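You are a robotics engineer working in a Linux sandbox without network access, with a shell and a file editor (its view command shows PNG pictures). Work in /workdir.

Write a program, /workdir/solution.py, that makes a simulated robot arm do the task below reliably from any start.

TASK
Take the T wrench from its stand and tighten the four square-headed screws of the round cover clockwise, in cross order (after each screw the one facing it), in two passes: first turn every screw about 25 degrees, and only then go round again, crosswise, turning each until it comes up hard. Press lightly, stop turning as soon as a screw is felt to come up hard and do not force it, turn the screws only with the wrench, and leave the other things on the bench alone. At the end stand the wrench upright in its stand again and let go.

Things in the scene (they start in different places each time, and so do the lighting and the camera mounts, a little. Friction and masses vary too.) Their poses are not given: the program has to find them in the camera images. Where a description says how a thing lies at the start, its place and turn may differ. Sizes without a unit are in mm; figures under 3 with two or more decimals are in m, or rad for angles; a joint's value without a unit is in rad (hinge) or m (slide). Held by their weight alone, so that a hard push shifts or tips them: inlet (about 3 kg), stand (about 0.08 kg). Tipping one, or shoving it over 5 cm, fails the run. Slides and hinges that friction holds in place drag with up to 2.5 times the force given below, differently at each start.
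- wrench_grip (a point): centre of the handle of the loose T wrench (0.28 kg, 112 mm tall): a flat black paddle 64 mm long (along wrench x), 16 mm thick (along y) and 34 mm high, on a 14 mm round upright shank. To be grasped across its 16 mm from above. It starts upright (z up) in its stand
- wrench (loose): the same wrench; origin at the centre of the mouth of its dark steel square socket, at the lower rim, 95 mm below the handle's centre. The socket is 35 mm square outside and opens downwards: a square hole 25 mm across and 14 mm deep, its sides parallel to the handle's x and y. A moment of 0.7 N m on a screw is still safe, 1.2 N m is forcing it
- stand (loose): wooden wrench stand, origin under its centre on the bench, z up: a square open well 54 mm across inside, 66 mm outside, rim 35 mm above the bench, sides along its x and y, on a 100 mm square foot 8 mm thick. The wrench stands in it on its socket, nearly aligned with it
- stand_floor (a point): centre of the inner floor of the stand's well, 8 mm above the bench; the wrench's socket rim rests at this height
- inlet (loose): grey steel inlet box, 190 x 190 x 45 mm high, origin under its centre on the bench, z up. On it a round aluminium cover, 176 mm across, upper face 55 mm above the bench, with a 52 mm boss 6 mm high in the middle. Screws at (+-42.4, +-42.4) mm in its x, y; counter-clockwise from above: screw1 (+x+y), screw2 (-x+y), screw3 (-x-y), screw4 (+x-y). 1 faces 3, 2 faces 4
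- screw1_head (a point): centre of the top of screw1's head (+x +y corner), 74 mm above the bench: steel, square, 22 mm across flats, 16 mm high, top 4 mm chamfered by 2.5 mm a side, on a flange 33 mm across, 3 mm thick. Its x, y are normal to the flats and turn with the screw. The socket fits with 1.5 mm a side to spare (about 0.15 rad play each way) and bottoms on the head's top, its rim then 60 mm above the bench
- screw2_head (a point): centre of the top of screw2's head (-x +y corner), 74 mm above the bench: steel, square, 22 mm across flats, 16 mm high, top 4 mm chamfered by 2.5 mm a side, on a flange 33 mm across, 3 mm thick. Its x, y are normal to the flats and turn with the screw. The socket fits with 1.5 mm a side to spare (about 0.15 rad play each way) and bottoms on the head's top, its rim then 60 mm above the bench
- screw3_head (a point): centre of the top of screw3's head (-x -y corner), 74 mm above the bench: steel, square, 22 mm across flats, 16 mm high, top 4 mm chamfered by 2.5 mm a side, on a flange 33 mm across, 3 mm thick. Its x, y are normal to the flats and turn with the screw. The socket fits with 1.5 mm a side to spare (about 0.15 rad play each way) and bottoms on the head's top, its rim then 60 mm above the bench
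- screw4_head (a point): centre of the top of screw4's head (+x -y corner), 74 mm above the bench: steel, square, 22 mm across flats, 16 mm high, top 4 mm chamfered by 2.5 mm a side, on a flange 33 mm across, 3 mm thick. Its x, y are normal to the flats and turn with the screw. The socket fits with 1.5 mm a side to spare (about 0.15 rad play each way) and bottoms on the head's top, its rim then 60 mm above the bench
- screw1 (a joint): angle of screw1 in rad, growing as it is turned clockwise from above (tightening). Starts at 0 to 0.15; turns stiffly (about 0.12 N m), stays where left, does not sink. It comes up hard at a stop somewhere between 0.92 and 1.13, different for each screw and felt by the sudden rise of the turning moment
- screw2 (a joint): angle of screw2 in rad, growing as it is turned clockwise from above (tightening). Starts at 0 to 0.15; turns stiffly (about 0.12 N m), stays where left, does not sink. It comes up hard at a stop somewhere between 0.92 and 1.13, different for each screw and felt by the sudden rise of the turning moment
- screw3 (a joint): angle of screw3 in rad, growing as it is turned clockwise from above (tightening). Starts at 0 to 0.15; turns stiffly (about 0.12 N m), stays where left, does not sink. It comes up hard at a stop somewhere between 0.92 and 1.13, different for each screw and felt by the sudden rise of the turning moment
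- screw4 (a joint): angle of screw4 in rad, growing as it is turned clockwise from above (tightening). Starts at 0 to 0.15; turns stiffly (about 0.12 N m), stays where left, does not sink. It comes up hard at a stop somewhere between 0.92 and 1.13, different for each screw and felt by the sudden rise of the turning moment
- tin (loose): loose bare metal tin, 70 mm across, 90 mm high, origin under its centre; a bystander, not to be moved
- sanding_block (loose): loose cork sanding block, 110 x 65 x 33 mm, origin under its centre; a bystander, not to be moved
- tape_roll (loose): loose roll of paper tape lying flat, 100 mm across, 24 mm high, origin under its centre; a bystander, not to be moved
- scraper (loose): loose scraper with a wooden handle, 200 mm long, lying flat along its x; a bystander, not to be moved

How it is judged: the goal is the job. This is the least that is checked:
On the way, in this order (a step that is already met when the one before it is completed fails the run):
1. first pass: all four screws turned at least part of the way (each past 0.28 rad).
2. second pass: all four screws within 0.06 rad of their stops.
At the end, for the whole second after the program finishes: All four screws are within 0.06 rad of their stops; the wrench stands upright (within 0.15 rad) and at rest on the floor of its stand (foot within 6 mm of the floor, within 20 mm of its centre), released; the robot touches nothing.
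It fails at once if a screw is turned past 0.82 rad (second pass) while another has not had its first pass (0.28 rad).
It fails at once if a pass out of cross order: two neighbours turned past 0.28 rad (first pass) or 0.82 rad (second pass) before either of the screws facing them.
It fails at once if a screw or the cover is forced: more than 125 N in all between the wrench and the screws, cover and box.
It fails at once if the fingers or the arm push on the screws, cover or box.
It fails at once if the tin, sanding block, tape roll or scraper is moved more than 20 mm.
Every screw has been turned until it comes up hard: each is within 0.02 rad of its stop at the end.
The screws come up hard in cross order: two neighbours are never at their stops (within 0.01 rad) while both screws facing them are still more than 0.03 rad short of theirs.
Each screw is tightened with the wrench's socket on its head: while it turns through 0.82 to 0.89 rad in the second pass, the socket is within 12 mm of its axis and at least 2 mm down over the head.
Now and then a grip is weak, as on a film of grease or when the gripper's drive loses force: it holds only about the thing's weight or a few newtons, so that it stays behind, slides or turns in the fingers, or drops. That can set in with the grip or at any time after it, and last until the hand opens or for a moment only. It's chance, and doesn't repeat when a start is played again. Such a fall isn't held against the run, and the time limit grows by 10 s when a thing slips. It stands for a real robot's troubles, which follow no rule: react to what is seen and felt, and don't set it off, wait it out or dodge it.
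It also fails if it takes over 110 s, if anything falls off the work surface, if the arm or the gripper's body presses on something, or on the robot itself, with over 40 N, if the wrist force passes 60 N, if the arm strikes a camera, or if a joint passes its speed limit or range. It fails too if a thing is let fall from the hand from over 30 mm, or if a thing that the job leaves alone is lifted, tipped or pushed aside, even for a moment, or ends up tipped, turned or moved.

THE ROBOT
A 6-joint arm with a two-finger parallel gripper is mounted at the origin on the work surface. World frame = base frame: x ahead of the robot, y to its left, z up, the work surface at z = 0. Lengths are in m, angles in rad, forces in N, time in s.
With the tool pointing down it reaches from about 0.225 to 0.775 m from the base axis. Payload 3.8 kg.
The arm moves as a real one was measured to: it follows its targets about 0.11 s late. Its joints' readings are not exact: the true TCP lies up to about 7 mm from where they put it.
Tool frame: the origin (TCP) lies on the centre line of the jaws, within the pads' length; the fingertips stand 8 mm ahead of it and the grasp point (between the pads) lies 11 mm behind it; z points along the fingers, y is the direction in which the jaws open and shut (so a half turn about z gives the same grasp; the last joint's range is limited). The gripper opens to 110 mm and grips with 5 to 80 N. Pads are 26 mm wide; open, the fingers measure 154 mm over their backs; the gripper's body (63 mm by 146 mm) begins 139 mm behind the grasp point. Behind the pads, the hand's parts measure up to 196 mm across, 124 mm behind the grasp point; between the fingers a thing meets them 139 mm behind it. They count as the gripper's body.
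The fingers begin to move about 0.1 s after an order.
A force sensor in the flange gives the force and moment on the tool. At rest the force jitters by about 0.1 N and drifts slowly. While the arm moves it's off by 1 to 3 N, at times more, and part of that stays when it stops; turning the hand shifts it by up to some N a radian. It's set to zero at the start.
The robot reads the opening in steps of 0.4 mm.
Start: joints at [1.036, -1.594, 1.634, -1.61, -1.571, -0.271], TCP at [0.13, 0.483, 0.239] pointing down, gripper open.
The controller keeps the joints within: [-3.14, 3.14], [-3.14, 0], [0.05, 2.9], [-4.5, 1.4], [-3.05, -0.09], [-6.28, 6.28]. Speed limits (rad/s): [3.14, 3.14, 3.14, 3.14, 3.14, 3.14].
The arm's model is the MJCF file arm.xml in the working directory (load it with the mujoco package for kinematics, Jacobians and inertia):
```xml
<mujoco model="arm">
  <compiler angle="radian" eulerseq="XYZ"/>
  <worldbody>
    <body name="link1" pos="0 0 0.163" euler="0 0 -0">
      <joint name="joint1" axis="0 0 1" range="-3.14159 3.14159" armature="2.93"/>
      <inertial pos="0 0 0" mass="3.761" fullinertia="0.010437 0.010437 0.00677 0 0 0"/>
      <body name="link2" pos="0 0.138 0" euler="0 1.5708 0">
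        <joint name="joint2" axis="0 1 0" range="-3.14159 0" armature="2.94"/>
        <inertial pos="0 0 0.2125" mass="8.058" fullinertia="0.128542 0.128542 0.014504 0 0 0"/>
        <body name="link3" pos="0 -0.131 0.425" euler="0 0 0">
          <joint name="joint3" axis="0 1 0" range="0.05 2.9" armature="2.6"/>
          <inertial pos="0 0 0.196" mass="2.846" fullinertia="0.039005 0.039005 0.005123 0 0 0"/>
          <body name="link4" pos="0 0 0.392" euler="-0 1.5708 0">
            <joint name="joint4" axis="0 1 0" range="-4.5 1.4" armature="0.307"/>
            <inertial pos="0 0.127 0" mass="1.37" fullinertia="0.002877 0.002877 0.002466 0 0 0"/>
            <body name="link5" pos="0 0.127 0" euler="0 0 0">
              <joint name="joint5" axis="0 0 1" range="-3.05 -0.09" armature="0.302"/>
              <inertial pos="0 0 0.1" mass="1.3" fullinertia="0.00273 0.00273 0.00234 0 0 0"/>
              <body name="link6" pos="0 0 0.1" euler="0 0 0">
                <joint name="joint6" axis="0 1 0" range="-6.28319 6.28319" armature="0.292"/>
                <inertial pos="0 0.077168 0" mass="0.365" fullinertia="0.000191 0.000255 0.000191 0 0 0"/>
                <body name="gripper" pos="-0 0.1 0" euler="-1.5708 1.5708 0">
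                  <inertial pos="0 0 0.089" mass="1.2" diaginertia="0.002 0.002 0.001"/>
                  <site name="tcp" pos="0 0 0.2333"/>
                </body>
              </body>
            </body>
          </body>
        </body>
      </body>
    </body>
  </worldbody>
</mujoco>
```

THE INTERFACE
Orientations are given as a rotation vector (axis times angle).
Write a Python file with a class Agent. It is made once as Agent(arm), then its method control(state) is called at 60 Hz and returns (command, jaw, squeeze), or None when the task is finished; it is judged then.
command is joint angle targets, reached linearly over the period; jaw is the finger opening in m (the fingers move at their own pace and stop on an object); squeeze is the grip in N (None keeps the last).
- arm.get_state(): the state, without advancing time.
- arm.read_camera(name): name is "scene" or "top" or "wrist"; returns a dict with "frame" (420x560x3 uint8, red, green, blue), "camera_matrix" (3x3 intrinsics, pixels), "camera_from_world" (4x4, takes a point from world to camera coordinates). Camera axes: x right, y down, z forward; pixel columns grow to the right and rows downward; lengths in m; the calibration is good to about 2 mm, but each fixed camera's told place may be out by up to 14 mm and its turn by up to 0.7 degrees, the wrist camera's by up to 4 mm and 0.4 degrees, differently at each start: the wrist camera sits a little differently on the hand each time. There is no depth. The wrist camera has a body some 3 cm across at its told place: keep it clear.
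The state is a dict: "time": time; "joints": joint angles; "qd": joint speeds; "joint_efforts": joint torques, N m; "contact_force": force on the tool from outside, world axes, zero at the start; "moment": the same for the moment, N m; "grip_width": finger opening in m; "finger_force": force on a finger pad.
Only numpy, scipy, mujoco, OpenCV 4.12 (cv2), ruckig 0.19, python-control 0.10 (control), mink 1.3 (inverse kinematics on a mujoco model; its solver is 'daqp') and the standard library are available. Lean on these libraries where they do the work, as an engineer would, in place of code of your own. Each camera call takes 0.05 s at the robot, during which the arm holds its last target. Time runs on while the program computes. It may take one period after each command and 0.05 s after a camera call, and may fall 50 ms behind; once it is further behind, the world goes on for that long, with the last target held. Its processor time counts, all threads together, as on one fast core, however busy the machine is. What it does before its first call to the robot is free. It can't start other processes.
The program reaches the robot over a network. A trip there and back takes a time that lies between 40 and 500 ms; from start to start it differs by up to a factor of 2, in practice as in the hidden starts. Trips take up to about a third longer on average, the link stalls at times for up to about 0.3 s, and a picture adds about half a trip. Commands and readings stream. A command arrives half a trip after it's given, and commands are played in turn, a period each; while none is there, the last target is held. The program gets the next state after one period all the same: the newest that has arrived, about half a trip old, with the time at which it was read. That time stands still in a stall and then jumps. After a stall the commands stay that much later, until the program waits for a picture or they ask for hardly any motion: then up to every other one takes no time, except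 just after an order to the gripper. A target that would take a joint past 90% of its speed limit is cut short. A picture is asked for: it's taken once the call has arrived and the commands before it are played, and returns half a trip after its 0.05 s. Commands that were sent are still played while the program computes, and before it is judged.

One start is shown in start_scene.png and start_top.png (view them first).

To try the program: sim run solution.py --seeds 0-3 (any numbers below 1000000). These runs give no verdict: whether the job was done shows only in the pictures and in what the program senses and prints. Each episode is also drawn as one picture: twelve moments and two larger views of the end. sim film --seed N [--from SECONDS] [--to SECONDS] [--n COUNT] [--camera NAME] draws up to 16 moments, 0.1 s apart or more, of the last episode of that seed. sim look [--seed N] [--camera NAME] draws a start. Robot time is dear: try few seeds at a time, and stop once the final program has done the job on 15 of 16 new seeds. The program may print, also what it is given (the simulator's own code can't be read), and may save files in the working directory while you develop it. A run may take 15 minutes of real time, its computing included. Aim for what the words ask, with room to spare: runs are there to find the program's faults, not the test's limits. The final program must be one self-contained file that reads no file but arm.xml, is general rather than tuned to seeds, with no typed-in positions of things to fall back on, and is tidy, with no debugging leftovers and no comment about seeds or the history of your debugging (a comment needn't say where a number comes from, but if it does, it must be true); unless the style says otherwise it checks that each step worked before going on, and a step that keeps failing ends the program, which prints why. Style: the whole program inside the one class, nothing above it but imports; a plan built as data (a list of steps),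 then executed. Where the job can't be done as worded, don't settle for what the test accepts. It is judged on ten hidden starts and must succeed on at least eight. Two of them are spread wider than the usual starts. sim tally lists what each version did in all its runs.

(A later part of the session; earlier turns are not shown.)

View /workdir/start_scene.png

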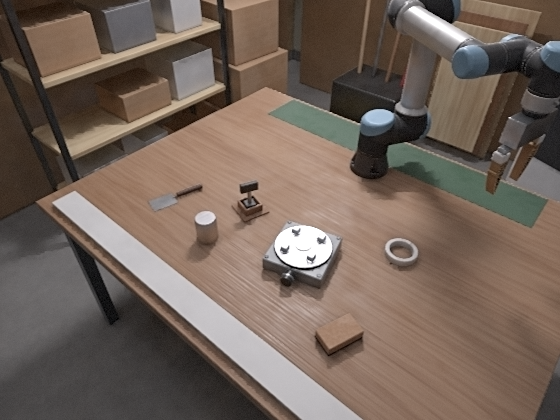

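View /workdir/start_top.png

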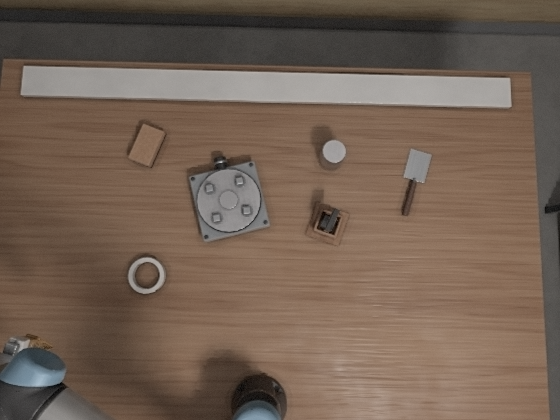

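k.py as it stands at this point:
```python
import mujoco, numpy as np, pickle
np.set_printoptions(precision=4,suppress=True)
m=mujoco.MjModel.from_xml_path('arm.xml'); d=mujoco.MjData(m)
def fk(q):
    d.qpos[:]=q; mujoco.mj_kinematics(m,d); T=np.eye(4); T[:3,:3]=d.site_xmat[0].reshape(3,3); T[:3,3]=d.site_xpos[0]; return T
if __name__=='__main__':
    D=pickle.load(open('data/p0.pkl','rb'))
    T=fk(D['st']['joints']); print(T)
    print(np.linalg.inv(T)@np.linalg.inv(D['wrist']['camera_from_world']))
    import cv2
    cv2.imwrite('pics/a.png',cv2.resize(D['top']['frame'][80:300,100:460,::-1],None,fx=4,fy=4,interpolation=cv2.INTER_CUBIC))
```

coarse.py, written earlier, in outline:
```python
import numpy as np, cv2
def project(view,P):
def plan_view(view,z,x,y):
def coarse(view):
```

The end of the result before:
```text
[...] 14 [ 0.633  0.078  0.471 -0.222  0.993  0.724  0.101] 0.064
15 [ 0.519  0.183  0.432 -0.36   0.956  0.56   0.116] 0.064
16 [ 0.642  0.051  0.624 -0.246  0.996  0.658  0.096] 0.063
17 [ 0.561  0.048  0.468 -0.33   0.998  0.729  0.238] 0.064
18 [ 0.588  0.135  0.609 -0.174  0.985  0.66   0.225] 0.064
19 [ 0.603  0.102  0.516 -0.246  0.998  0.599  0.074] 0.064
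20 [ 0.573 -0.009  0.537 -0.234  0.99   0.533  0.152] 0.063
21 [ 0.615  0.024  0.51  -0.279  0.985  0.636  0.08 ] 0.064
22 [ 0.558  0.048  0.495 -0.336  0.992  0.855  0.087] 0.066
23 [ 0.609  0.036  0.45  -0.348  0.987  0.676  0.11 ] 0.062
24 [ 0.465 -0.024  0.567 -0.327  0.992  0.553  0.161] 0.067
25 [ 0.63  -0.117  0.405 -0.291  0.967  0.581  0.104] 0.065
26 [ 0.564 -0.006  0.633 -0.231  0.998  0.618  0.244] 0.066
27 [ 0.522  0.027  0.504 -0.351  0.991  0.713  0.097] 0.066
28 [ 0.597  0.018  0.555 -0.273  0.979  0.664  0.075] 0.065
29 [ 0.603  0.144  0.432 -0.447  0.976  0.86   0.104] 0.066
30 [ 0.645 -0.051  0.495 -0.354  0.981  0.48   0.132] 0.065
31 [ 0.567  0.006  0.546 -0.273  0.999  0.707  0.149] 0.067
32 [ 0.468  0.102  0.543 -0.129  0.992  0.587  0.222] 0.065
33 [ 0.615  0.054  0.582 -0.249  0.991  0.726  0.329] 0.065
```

```bash
cd /workdir; cat > head1.py <<'E'
import pickle, os, mujoco, mink, ruckig
class Agent:
    def __init__(s, arm):
        s.arm=arm
        s.m=mujoco.MjModel.from_xml_path('arm.xml'); s.d=mujoco.MjData(s.m)
        s.cfg=mink.Configuration(s.m); s.task=mink.FrameTask('tcp','site',1.,1.)
        st=arm.get_state(); s.q=np.array(st['joints']); s.cfg.update(s.q)
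        T=s.fk(s.q); s.pose=np.r_[T[:3,3],np.arctan2(T[1,0],T[0,0])]
        s.jaw=.11; s.sq=40; s.log=[]; s.views=[]
        s.gen=s.run()
    def fk(s,q):
        d=s.d; d.qpos[:]=q; mujoco.mj_kinematics(s.m,d); T=np.eye(4); T[:3,:3]=d.site_xmat[0].reshape(3,3); T[:3,3]=d.site_xpos[0]; return T
    def control(s,st):
        s.st=st
        try: next(s.gen)
        except StopIteration:
            pickle.dump(dict(views=s.views,log=s.log),open('data/p1_%d.pkl'%int(s.inlet[0]*1e3+abs(s.inlet[1])*1e6),'wb')); return None
        c,n=np.cos(s.pose[3]),np.sin(s.pose[3]); T=np.array([[c,n,0,s.pose[0]],[n,-c,0,s.pose[1]],[0,0,-1,s.pose[2]],[0,0,0,1]])
        s.task.set_target(mink.SE3.from_matrix(T))
        for _ in range(2): s.cfg.integrate_inplace(mink.solve_ik(s.cfg,[s.task],1.,'daqp',damping=1e-9),1.)
        s.log.append((dict(st),s.pose.copy(),s.cfg.q.copy()))
        return s.cfg.q.copy(),s.jaw,s.sq
    def move(s,goal):
        i=ruckig.InputParameter(4); i.current_position=list(s.pose); i.target_position=list(goal)
        i.max_velocity=[.4,.4,.3,1.8]; i.max_acceleration=[1,1,1,5]; i.max_jerk=[6,6,6,30]; i.synchronization=ruckig.Synchronization.Phase
        tr=ruckig.Trajectory(4); ruckig.Ruckig(4).calculate(i,tr)
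        for t in np.arange(1/60,tr.duration+1/60,1/60):
            s.pose=np.array(tr.at_time(min(t,tr.duration))[0]); yield
    def look(s,tag):
        for _ in range(18): yield
        v=s.arm.read_camera('wrist'); v['st']=s.arm.get_state(); v['tag']=tag; v['pose']=s.pose.copy(); s.views.append(v)
    def run(s):
        v=s.arm.read_camera('top'); v['tag']='top'; s.views.append(v)
        v2=s.arm.read_camera('scene'); v2['tag']='scene'; s.views.append(v2)
        s.inlet,stand,*r=coarse(v); print(s.inlet,stand,r)
        for yaw in (-np.pi/2,-np.pi,-1.5*np.pi):
            yield from s.move([*s.inlet,.14,yaw]); yield from s.look('inlet')
        yield from s.move([*s.inlet,.16,-1.3*np.pi])
        for yaw in (-1.25*np.pi,-.75*np.pi):
            yield from s.move([*stand,.16,yaw]); yield from s.look('stand')
E
(sed '/^if __name__/,$d' coarse.py; cat head1.py) > probe1.py; sim run probe1.py --seeds 12,18,29 || sim run probe1.py --seeds 12-14; ls data/*.pkl
```

```text
seed 12: ran (13.1 s)
  peaks (forces smoothed over 0.04 s; joint_speed as a share of its limit): {'wrist_N': 2.01, 'joint_speed': 0.57}
  printed:
    [0.474 0.042] [ 0.549 -0.387] [np.float32(0.9917468), np.float32(0.41500127), np.float32(0.10593457)]
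seed 18: ran (13.17 s)
  peaks (forces smoothed over 0.04 s; joint_speed as a share of its limit): {'wrist_N': 2.34, 'joint_speed': 0.57}
  printed:
    [0.579 0.135] [ 0.594 -0.171] [np.float32(0.9792361), np.float32(0.6391074), np.float32(0.22300293)]
seed 29: ran (14.32 s)
  peaks (forces smoothed over 0.04 s; joint_speed as a share of its limit): {'wrist_N': 4.82, 'joint_speed': 0.57}
  printed:
    [0.606 0.141] [ 0.438 -0.426] [np.float32(0.96949965), np.float32(0.8460157), np.float32(0.10491255)]
seed 12 drawn, picture: /workdir/pics/film_4_12.png
seed 18 drawn, picture: /workdir/pics/film_4_18.png
seed 29 drawn, picture: /workdir/pics/film_4_29.png
3 run
data/p0.pkl
data/p1_135579.pkl
data/p1_141606.pkl
data/p1_42474.pkl
```

```bash
cd /workdir; python -c "
import pickle,glob,cv2,numpy as np
R=[]
for f in sorted(glob.glob('data/p1_*')):
    V=pickle.load(open(f,'rb'))['views'][2:]
    R.append(np.vstack([v['frame'][...,::-1] for v in V]))
cv2.imwrite('pics/a.png',np.hstack(R))
cv2.imwrite('pics/b.png',np.hstack([cv2.resize(V[i]['frame'][90:360,150:450,::-1],None,fx=3,fy=3,interpolation=cv2.INTER_CUBIC) for i in (1,3)]))
"
```

View /workdir/pics/a.png

View /workdir/pics/b.png

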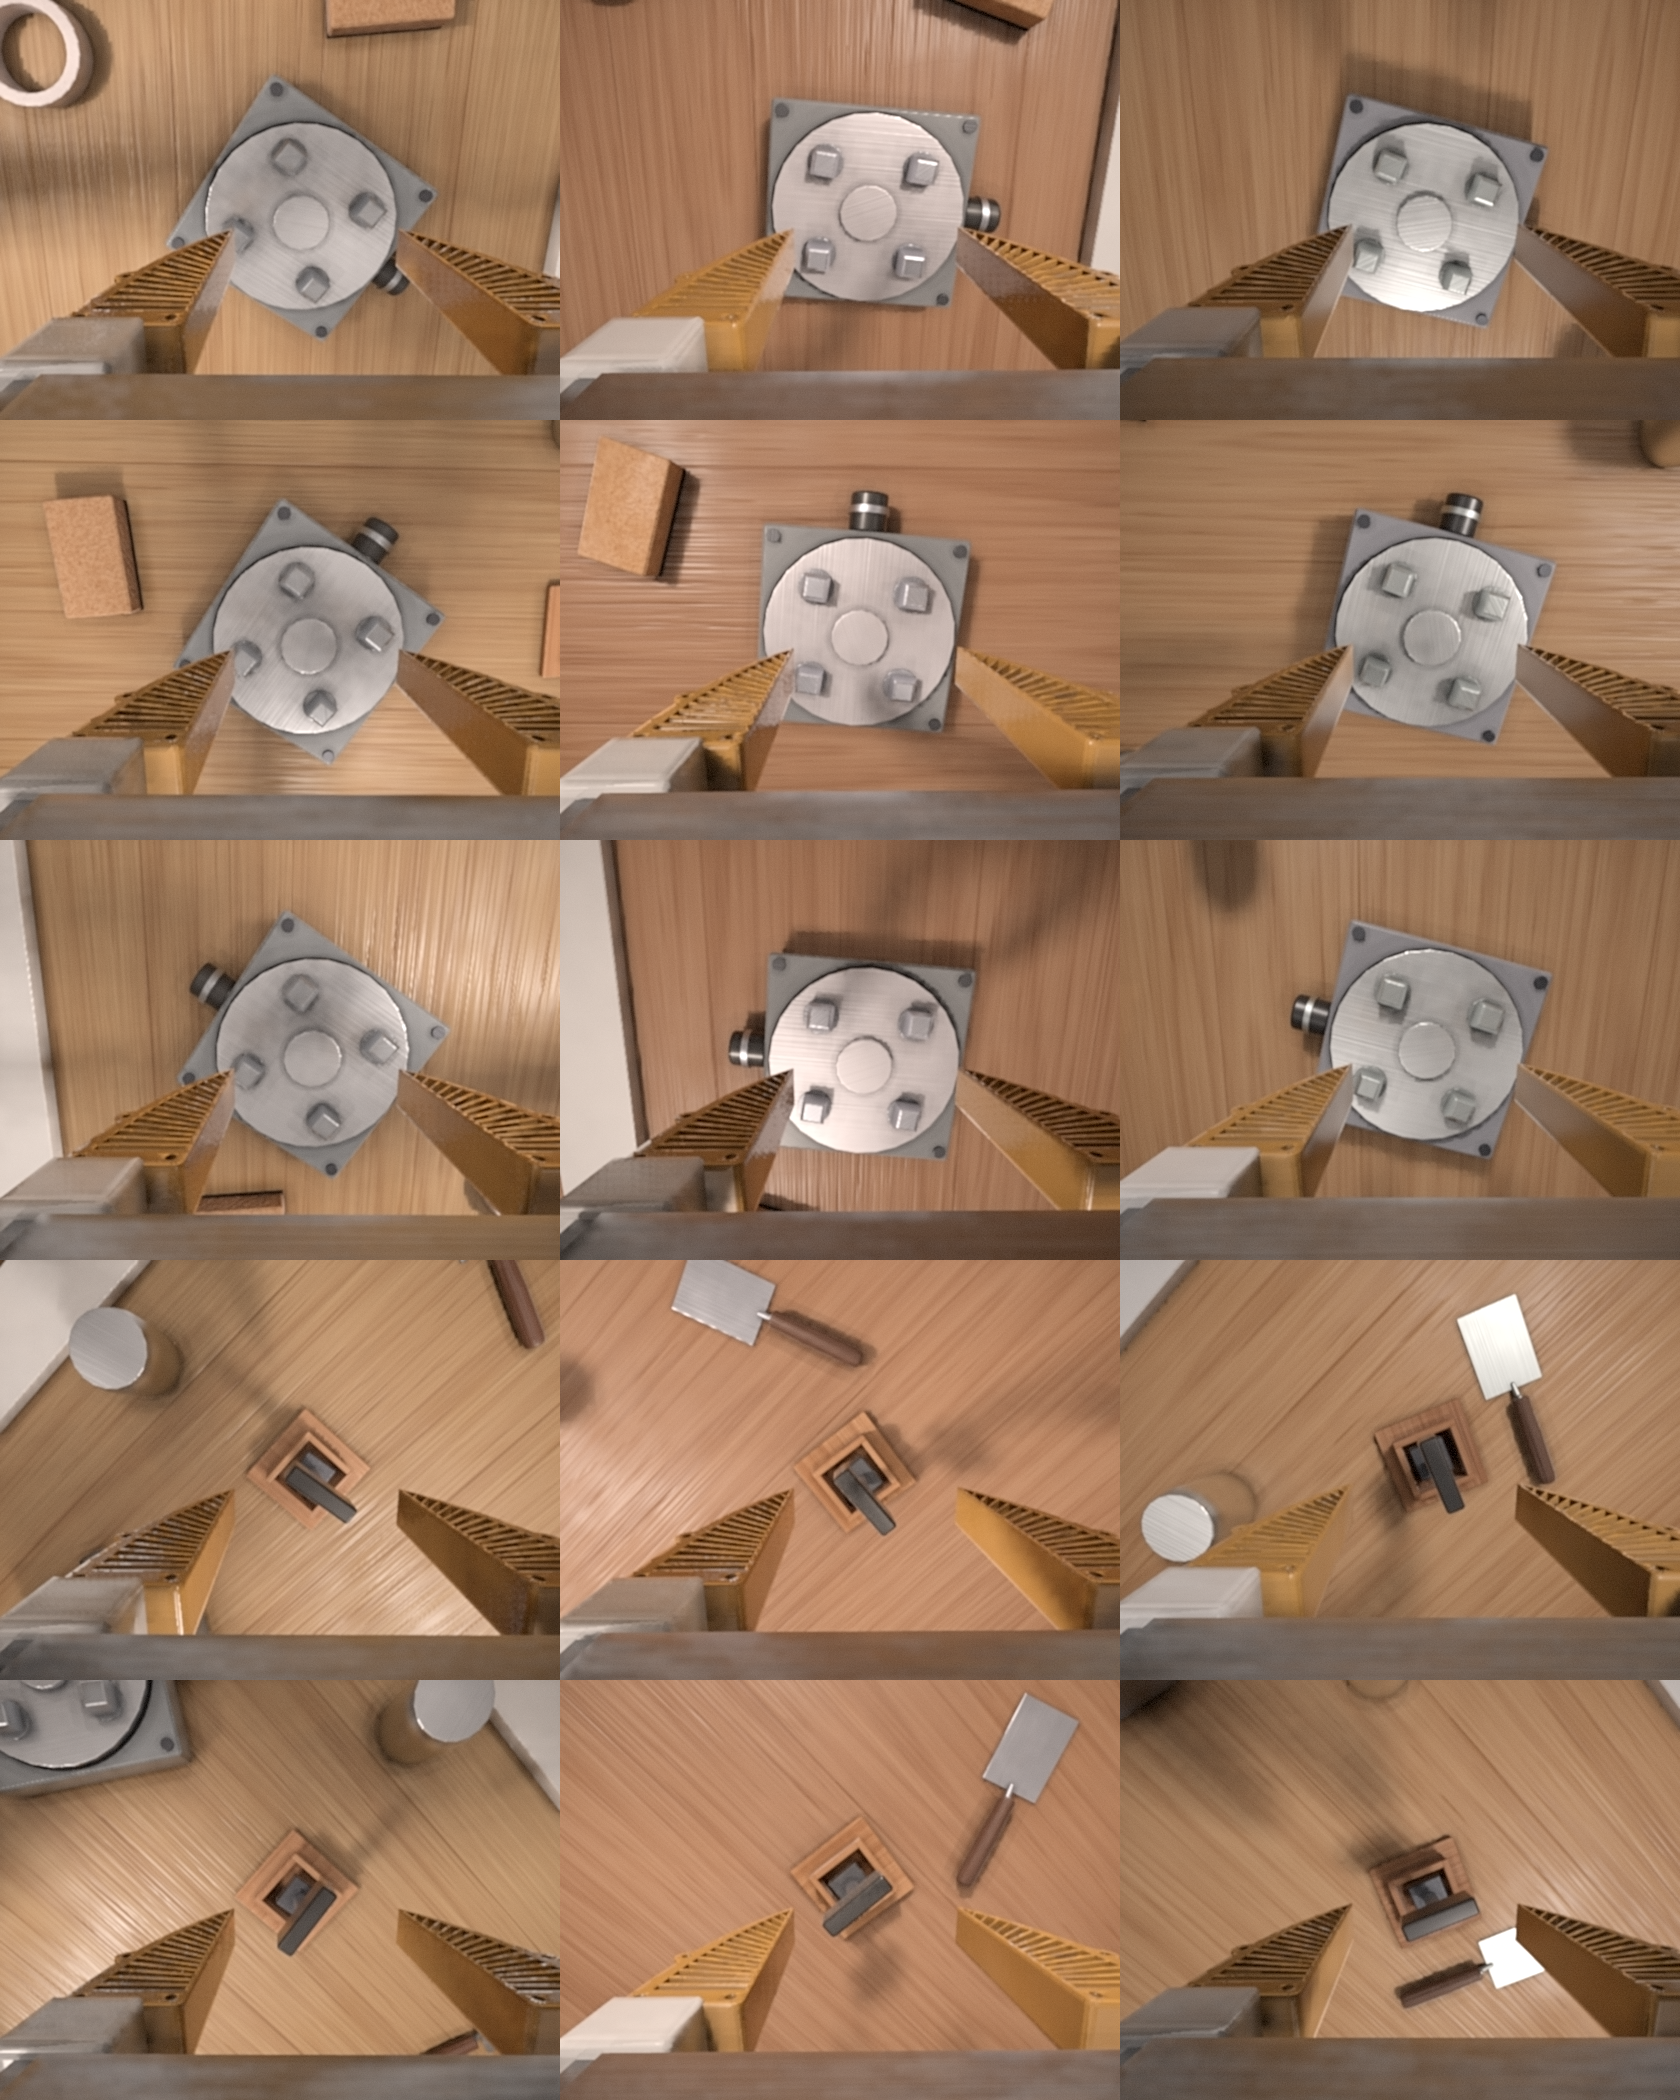

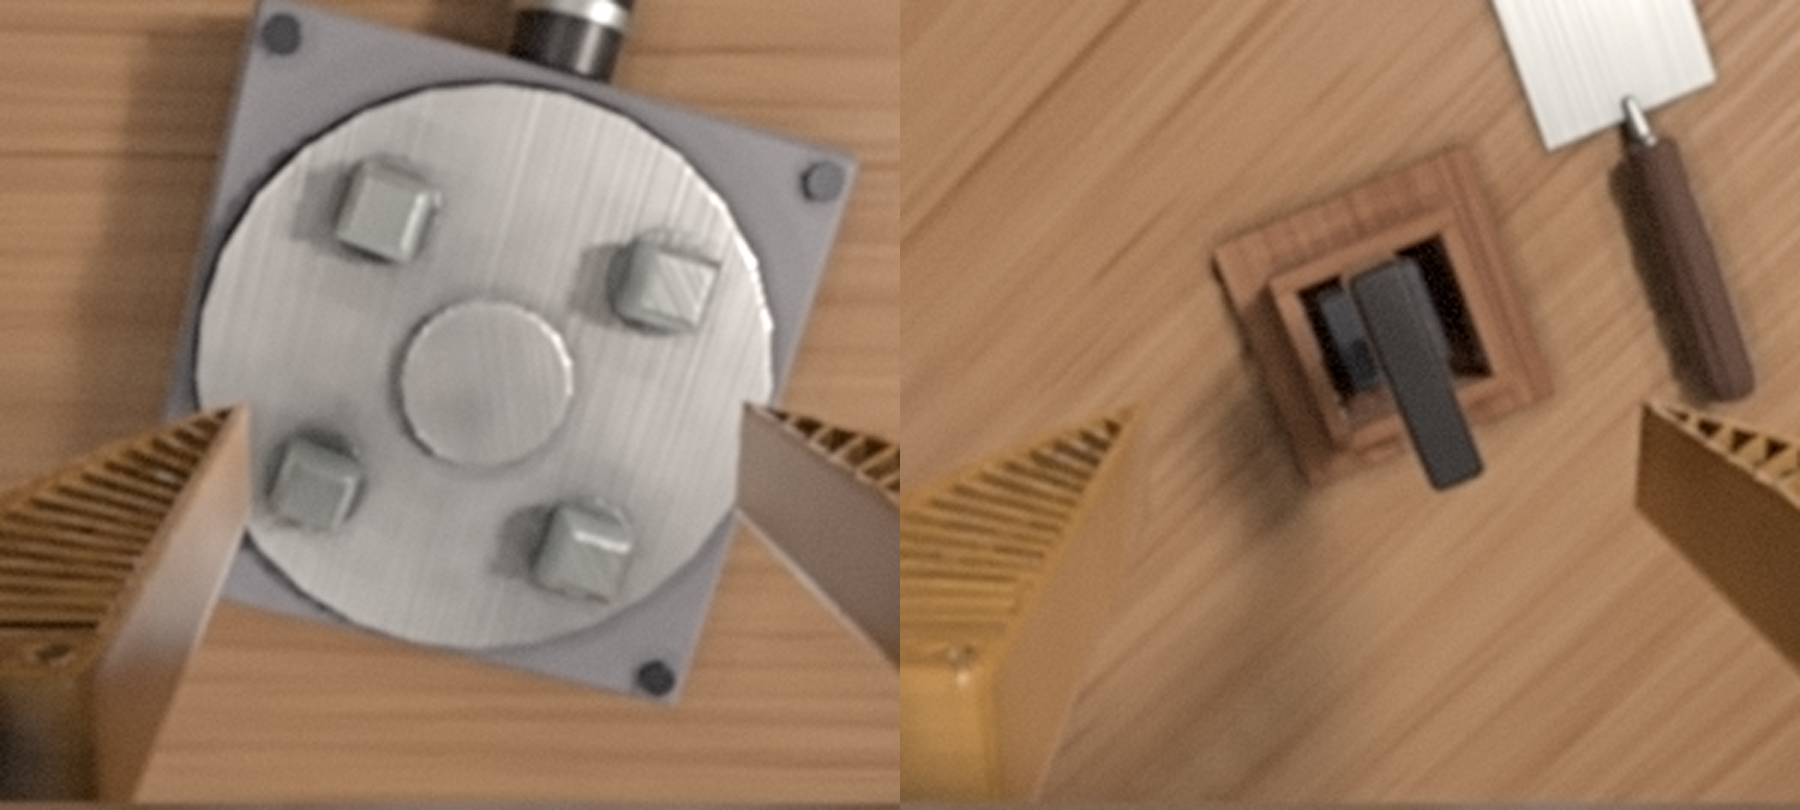

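```bash
cd /workdir; cat > vis.py <<'E'
import numpy as np, cv2, pickle, glob, time
from scipy.optimize import least_squares
from scipy.spatial.transform import Rotation
from k import fk
class V:
    def __init__(self): self.mount_fix=np.eye(4)
    @staticmethod
    def frame(p):
        T=np.eye(4); T[:3,3]=p[:3]; T[:3,:3]=cv2.Rodrigues(np.asarray(p[3:6],float))[0]; return T
    @staticmethod
    def upright(x,y,z,yaw):
        c,s=np.cos(yaw),np.sin(yaw); return np.array([[c,-s,0,x],[s,c,0,y],[0,0,1,z],[0,0,0,1.]])
    @staticmethod
    def rect(a,b,z,channel,sign,n=10):
        t=np.linspace(-.8,.8,n); o=np.ones(n)
        P=np.vstack([np.c_[o*a,t*b],np.c_[-o*a,t*b],np.c_[t*a,o*b],np.c_[t*a,-o*b]])
        N=np.repeat([[1,0],[-1,0],[0,1],[0,-1]],n,0)
        return np.c_[P,np.full(4*n,z),N,np.zeros(4*n),np.tile([channel,sign],(4*n,1))]
    @staticmethod
    def circle(r,z,channel,sign,n=48):
        a=np.arange(n)*2*np.pi/n; N=np.c_[np.cos(a),np.sin(a)]
        return np.c_[r*N,np.full(n,z),N,np.zeros(n),np.tile([channel,sign],(n,1))]
    def prepare(self,v,tool,width):
        f=cv2.GaussianBlur(v['frame'].astype(np.float32),(0,0),.6)
        tot=f.sum(2)+30
        im=np.dstack([np.log(tot),6*(f[...,0]-f[...,2])/tot])
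        view=dict(K=v['camera_matrix'],cam=v['camera_from_world'],im=im,tool=tool,frame=v['frame'])
        hide=np.zeros(im.shape[:2],np.uint8)
        for s in(-1,1):
            P=np.array([[x,s*(width/2+y),z] for z,xs,ys in((.012,.017,(-.004,.008)),(-.12,.02,(-.004,.05))) for x in(-xs,xs) for y in ys])
            cv2.fillConvexPoly(hide,cv2.convexHull(self.project(view,tool,P).astype(np.int32)),1)
        hide[345:]=1
        im[hide>0]=np.nan
        return view
    def project(self,view,T,P,fix=None):
        M=view['K']@((self.mount_fix if fix is None else fix)@view['cam']@T)[...,:3,:]
        u=P@np.swapaxes(M[...,:3],-1,-2)+M[...,None,:,3]
        return u[...,:2]/u[...,2:]
    def sample(self,view,uv,model):
        uv=uv.astype(np.float32)
        s=cv2.remap(view['im'],uv[...,0],uv[...,1],cv2.INTER_LINEAR,borderValue=(np.nan,np.nan))
        return np.where(model[:,6]==0,s[...,0],s[...,1])
    def contrast(self,views,model,Ts,d,cap=.3):
        tot=0
        for v in views:
            a,b=(self.sample(v,self.project(v,Ts,model[:,:3]+k*d*model[:,3:6]),model) for k in(1,-1))
            c=np.nan_to_num(a-b); c=np.where(model[:,7]==0,abs(c),c*model[:,7])
            tot=tot+np.clip(c/cap,-1,1).mean(1)
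        return tot/len(views)
    def search(self,views,model,pose,reach,step,turns,cap=.3):
        g=np.arange(-reach,reach+1e-9,step)
        C=np.array(np.meshgrid(g,g,0,turns)).reshape(4,-1).T+pose
        Ts=np.tile(np.eye(4),(len(C),1,1)); Ts[:,:3,3]=C[:,:3]; c,s=np.cos(C[:,3]),np.sin(C[:,3])
        Ts[:,0,0]=Ts[:,1,1]=c; Ts[:,1,0]=s; Ts[:,0,1]=-s
        sc=self.contrast(views,model,Ts,max(step*.7,.0008),cap)
        return C[sc.argmax()],sc.max()
    def match(self,view,model,T,reach):
        s=np.arange(-reach,reach+1e-9,.0004)
        P=model[:,:3]+s[:,None,None]*model[:,3:6]
        prof=self.sample(view,self.project(view,T,P),model)
        g=prof[2:]-prof[:-2]; g=np.where(model[:,7]==0,abs(g),g*model[:,7])
        ok=np.isfinite(g).all(0); g=np.nan_to_num(g)
        i=g.argmax(0); j=np.arange(len(model)); ok&=(i>0)&(i<len(g)-1)&(g[i,j]>.03)
        i=np.clip(i,1,len(g)-2); a,b,c=g[i-1,j],g[i,j],g[i+1,j]
        off=s[i+1]+.0004*.5*(a-c)/np.minimum(a-2*b+c,-1e-9)
        M=model[ok]; Q=M[:,:3]+off[ok,None]*M[:,3:6]
        uv=self.project(view,T,Q); t=self.project(view,T,Q+.001*np.cross([0,0,1],M[:,3:6]))-uv
        n=t[:,::-1]*[1,-1]; n/=np.linalg.norm(n,axis=1,keepdims=True)
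        return M[:,:3],uv,n
    def fit(self,views,model,T,sigma,reaches,calibrate=False):
        sig=np.r_[sigma,([.003]*3+[.005]*3) if calibrate else []]
        x=np.zeros(len(sig)); fix0=self.mount_fix
        def unpack(x):
            p=x*sig
            return T@self.frame(p[:6]),(self.frame(p[6:])@fix0 if calibrate else fix0)
        for reach in reaches:
            Tk,self.mount_fix=unpack(x)
            M=[self.match(v,model,Tk,reach) for v in views]
            def res(x):
                Tk,fix=unpack(x)
                return np.concatenate([((self.project(v,Tk,P,fix)-uv)*n).sum(1) for v,(P,uv,n) in zip(views,M)]+[.5*x])
            r=least_squares(res,x,loss='soft_l1',f_scale=.4,max_nfev=12); x=r.x
        Tk,self.mount_fix=unpack(x); e=r.fun[:-len(x)]
        self.last=(M,e,x*sig)
        return Tk,(abs(e)<1).sum()/(len(model)*len(views))
def draw(s,v,items,c=None,half=130,z=3):
    if c is None: c=s.project(v,items[0][1],items[0][0][:,:3]).mean(0)
    A=np.array([[z,0,-z*(c[0]-half)],[0,z,-z*(c[1]-half)]],float)
    f=cv2.warpAffine(v['frame'][...,::-1].copy(),A,(2*half*z,2*half*z),flags=cv2.INTER_CUBIC)
    for m,T in items:
        for p in s.project(v,T,m[:,:3]): cv2.circle(f,tuple(np.round(A@np.r_[p,1]).astype(int)),1,(0,0,255),-1)
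    return f
if __name__=='__main__':
  from coarse import coarse
  R=[];R2=[]
  for fn in sorted(glob.glob('data/p1_*')):
    D=pickle.load(open(fn,'rb'))['views']; s=V(); inl,stand,*_=coarse(D[0])
    for v in D[2:]: print((np.linalg.inv(fk(v['st']['joints']))@np.linalg.inv(v['camera_from_world']))[:3,3], fk(v['st']['joints'])[:3,3]-v['pose'][:3])
    W=[s.prepare(v,fk(v['st']['joints']),.11) for v in D[2:]]
    box=s.rect(.095,.095,.045,1,1,16); cov=s.circle(.088,.055,0,-1); m=np.vstack([box,cov])
    t=time.process_time()
    p,sc=s.search(W[:3],m[::2],[*inl,0,0],.024,.004,np.arange(0,np.pi/2,.06)); print(p,sc,time.process_time()-t)
    T,q=s.fit(W[:3],m,s.upright(*p),[.01,.01,.005,.005,.005,.1],(.008,.004,.002),True)
    print(T[:3,3],Rotation.from_matrix(T[:3,:3]).as_euler('xyz'),q,'fix',s.last[2][6:],np.median(abs(s.last[1])),time.process_time()-t)
    for w in W[:3]:
        T1,q=s.fit([w],m,T,[.01,.01,1e-5,1e-5,1e-5,.1],(.002,)); print('  single',s.last[2][[0,1,5]]*1000,q)
    for mm in (box,cov):
        T1,q=s.fit(W[:3],mm,T,[.01,.01,.01,1e-5,1e-5,.1],(.002,)); print('  part',s.last[2][[0,1,2,5]]*1000,q)
    head=np.vstack([s.rect(.0085,.0085,.074,0,0,5),s.rect(.011,.011,.070,0,0,5)]); items=[(m,T)]
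    for k in range(4):
        a=np.pi/4+k*np.pi/2; c=T@[.06*np.cos(a),.06*np.sin(a),0,1]; yaw=np.arctan2(T[1,0],T[0,0])
        out=[]
        for ws in (W[:3],W[:1],W[1:2],W[2:3]):
            p,sc=s.search(ws,head,[*c[:3],yaw],.001,.0005,np.arange(-.78,.78,.015),.2); out.append(yaw-p[3])
            if len(ws)==3: items.append((head,s.upright(*p))); pp=(p[:2]-c[:2])*1000,sc
        print('  screw',np.array(out),pp)
    R.append(draw(s,W[1],items,half=100))
    sm=np.vstack([s.rect(.027,.027,.035,0,1,8),s.rect(.033,.033,.035,0,0,8),s.rect(.05,.05,.008,0,0,8)])
    t=time.process_time()
    p,sc=s.search(W[3:],sm,[*stand,0,0],.03,.003,np.arange(0,np.pi/2,.08)); print(p,sc,time.process_time()-t)
    S,q=s.fit(W[3:],sm,s.upright(*p),[.01,.01,.003,1e-4,1e-4,.1],(.003,.002)); print(S[:3,3],q)
    hm=s.rect(.032,.008,.112,1,1,12)
    p,sc=s.search(W[3:],hm,[*S[:2,3],S[2,3]+.008,p[3]],.01,.002,np.add.outer([0,np.pi/2],np.arange(-.3,.31,.05)).ravel()); print(p,sc)
    H,q=s.fit(W[3:],hm,s.upright(*p),[.01,.01,.003,1e-4,1e-4,.1],(.003,.002)); print(H[:3,3],q)
    R2.append(np.vstack([draw(s,w,[(sm,S),(hm,H)],half=60,z=5) for w in W[3:]]))
  cv2.imwrite('pics/a.png',np.vstack([np.hstack(R),np.hstack(R2)]))
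E
OMP_NUM_THREADS=1 python vis.py
```

View /workdir/pics/a.png

```text
[-0.0663  0.0239 -0.2132] [-0.  0. -0.]
[-0.0663  0.0239 -0.2133] [ 0.  0. -0.]
[-0.0663  0.0239 -0.2133] [-0.  0. -0.]
[-0.0663  0.0239 -0.2132] [-0. -0.  0.]
[-0.0663  0.0239 -0.2133] [-0.  0. -0.]
[0.571 0.135 0.    0.96 ] 0.5896532859002788 0.045648332999999985
[ 0.5737  0.1335 -0.0025] [ 0.0047 -0.0002  0.9775] 0.7529761904761905 fix [ 0.0014  0.0054  0.0015  0.0117 -0.0029 -0.0006] 0.2591739954225418 0.06586514799999998
  single [-0.0258  0.0252 -0.2376] 0.7767857142857143
  single [ 0.0097 -0.0283  0.277 ] 0.7142857142857143
  single [0.0445 0.0006 0.322 ] 0.7410714285714286
  part [ 0.1133 -0.0742 -0.1411 -0.144 ] 0.75
  part [ -0.089    0.0736   0.5775 -61.0908] 0.7638888888888888
  screw [0.09  0.045 0.045 0.075] (array([ 0., -1.]), np.float64(0.401458207766215))
  screw [0.105 0.75  0.135 0.105] (array([-0.5, -1. ]), np.float64(0.37905502716700235))
  screw [0.045 0.015 0.06  0.075] (array([0.5, 0. ]), np.float64(0.45259261926015215))
  screw [0.015 0.045 0.075 0.105] (array([ 0.5, -0.5]), np.float64(0.4445627212524414))
[ 0.585 -0.171  0.     0.08 ] 0.5743731889459822 0.11956488199999993
[ 0.5843 -0.1724 -0.003 ] 0.5625
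[ 0.5843 -0.1744  0.005   0.18  ] 0.7169701485998101
[ 0.5836 -0.1737  0.002 ] 0.6354166666666666
[-0.0663  0.0239 -0.2132] [0. 0. 0.]
[-0.0663  0.0239 -0.2133] [-0.  0. -0.]
[-0.0663  0.0239 -0.2132] [0. 0. 0.]
[-0.0663  0.0239 -0.2132] [-0. -0.  0.]
[-0.0663  0.0239 -0.2132] [ 0. -0.  0.]
[0.606 0.149 0.    1.5  ] 0.583693360998517 0.04062101099999993
[ 0.6075  0.1473 -0.0042] [ 0.0067 -0.003   1.488 ] 0.7529761904761905 fix [ 0.0022  0.0009  0.0014 -0.0002 -0.0065 -0.0009] 0.29440227865198465 0.058203944999999924
  single [-0.0109  0.0492 -1.642 ] 0.7767857142857143
  single [ 0.0106  0.015  -0.0576] 0.7142857142857143
  single [0.027  0.0334 0.5022] 0.7410714285714286
  part [-0.1159 -0.0113 -0.386  -0.2563] 0.71875
  part [ 0.1449 -0.0103  0.9134 67.7924] 0.7986111111111112
  screw [0.03  0.21  0.09  0.135] (array([-1., -1.]), np.float64(0.4462060332298279))
  screw [ 0.045  0.015  0.045 -0.015] (array([1. , 0.5]), np.float64(0.5616382956504822))
  screw [0.015 0.135 0.015 0.075] (array([-1., -1.]), np.float64(0.5333640098571778))
  screw [0.06  0.285 0.09  0.075] (array([1. , 0.5]), np.float64(0.6023242990175882))
[ 0.435 -0.414  0.     1.44 ] 0.5843566242191527 0.10532615099999987
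[ 0.4357 -0.4142 -0.0045] 0.640625
[ 0.4357 -0.4142  0.0035  3.1108] 0.7823487174593741
[ 0.4346 -0.4146  0.0013] 0.6979166666666666
[-0.0663  0.0239 -0.2133] [-0. -0. -0.]
[-0.0663  0.0239 -0.2133] [ 0.  0. -0.]
[-0.0663  0.0239 -0.2132] [ 0. -0.  0.]
[-0.0663  0.0239 -0.2132] [-0. -0. -0.]
[-0.0663  0.0239 -0.2133] [-0.  0. -0.]
[0.474 0.038 0.    1.32 ] 0.6158639217416445 0.0413835709999999
[ 0.4727  0.0365 -0.0028] [ 0.0021 -0.0074  1.3173] 0.7351190476190477 fix [ 0.0016 -0.0019  0.0006 -0.0001 -0.0081 -0.0011] 0.3041234097064159 0.06182052699999985
  single [ 0.0133  0.0601 -1.6614] 0.7142857142857143
  single [-0.0514 -0.0726  1.9554] 0.7589285714285714
  single [ 0.0477 -0.0387 -0.7465] 0.75
  part [-0.0289 -0.0075 -0.4846 -0.5812] 0.7447916666666666
  part [  0.1015  -0.1318   1.394  -78.9942] 0.7708333333333334
  screw [0.075 0.225 0.075 0.09 ] (array([ 1., -1.]), np.float64(0.49617453018824254))
  screw [0.075 0.09  0.06  0.045] (array([ 1., -1.]), np.float64(0.4039553602536519))
  screw [ 0.015 -0.045  0.015  0.015] (array([1., 1.]), np.float64(0.5401664773623148))
  screw [0.075 0.075 0.09  0.06 ] (array([-1. , -0.5]), np.float64(0.5844255089759827))
[ 0.546 -0.402  0.     1.2  ] 0.5278355379899343 0.09995220799999993
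[ 0.5451 -0.4012 -0.0004] 0.4114583333333333
[ 0.5491 -0.4012  0.0076  2.6708] 0.6812145382993752
[ 0.5489 -0.4018  0.0035] 0.375
```

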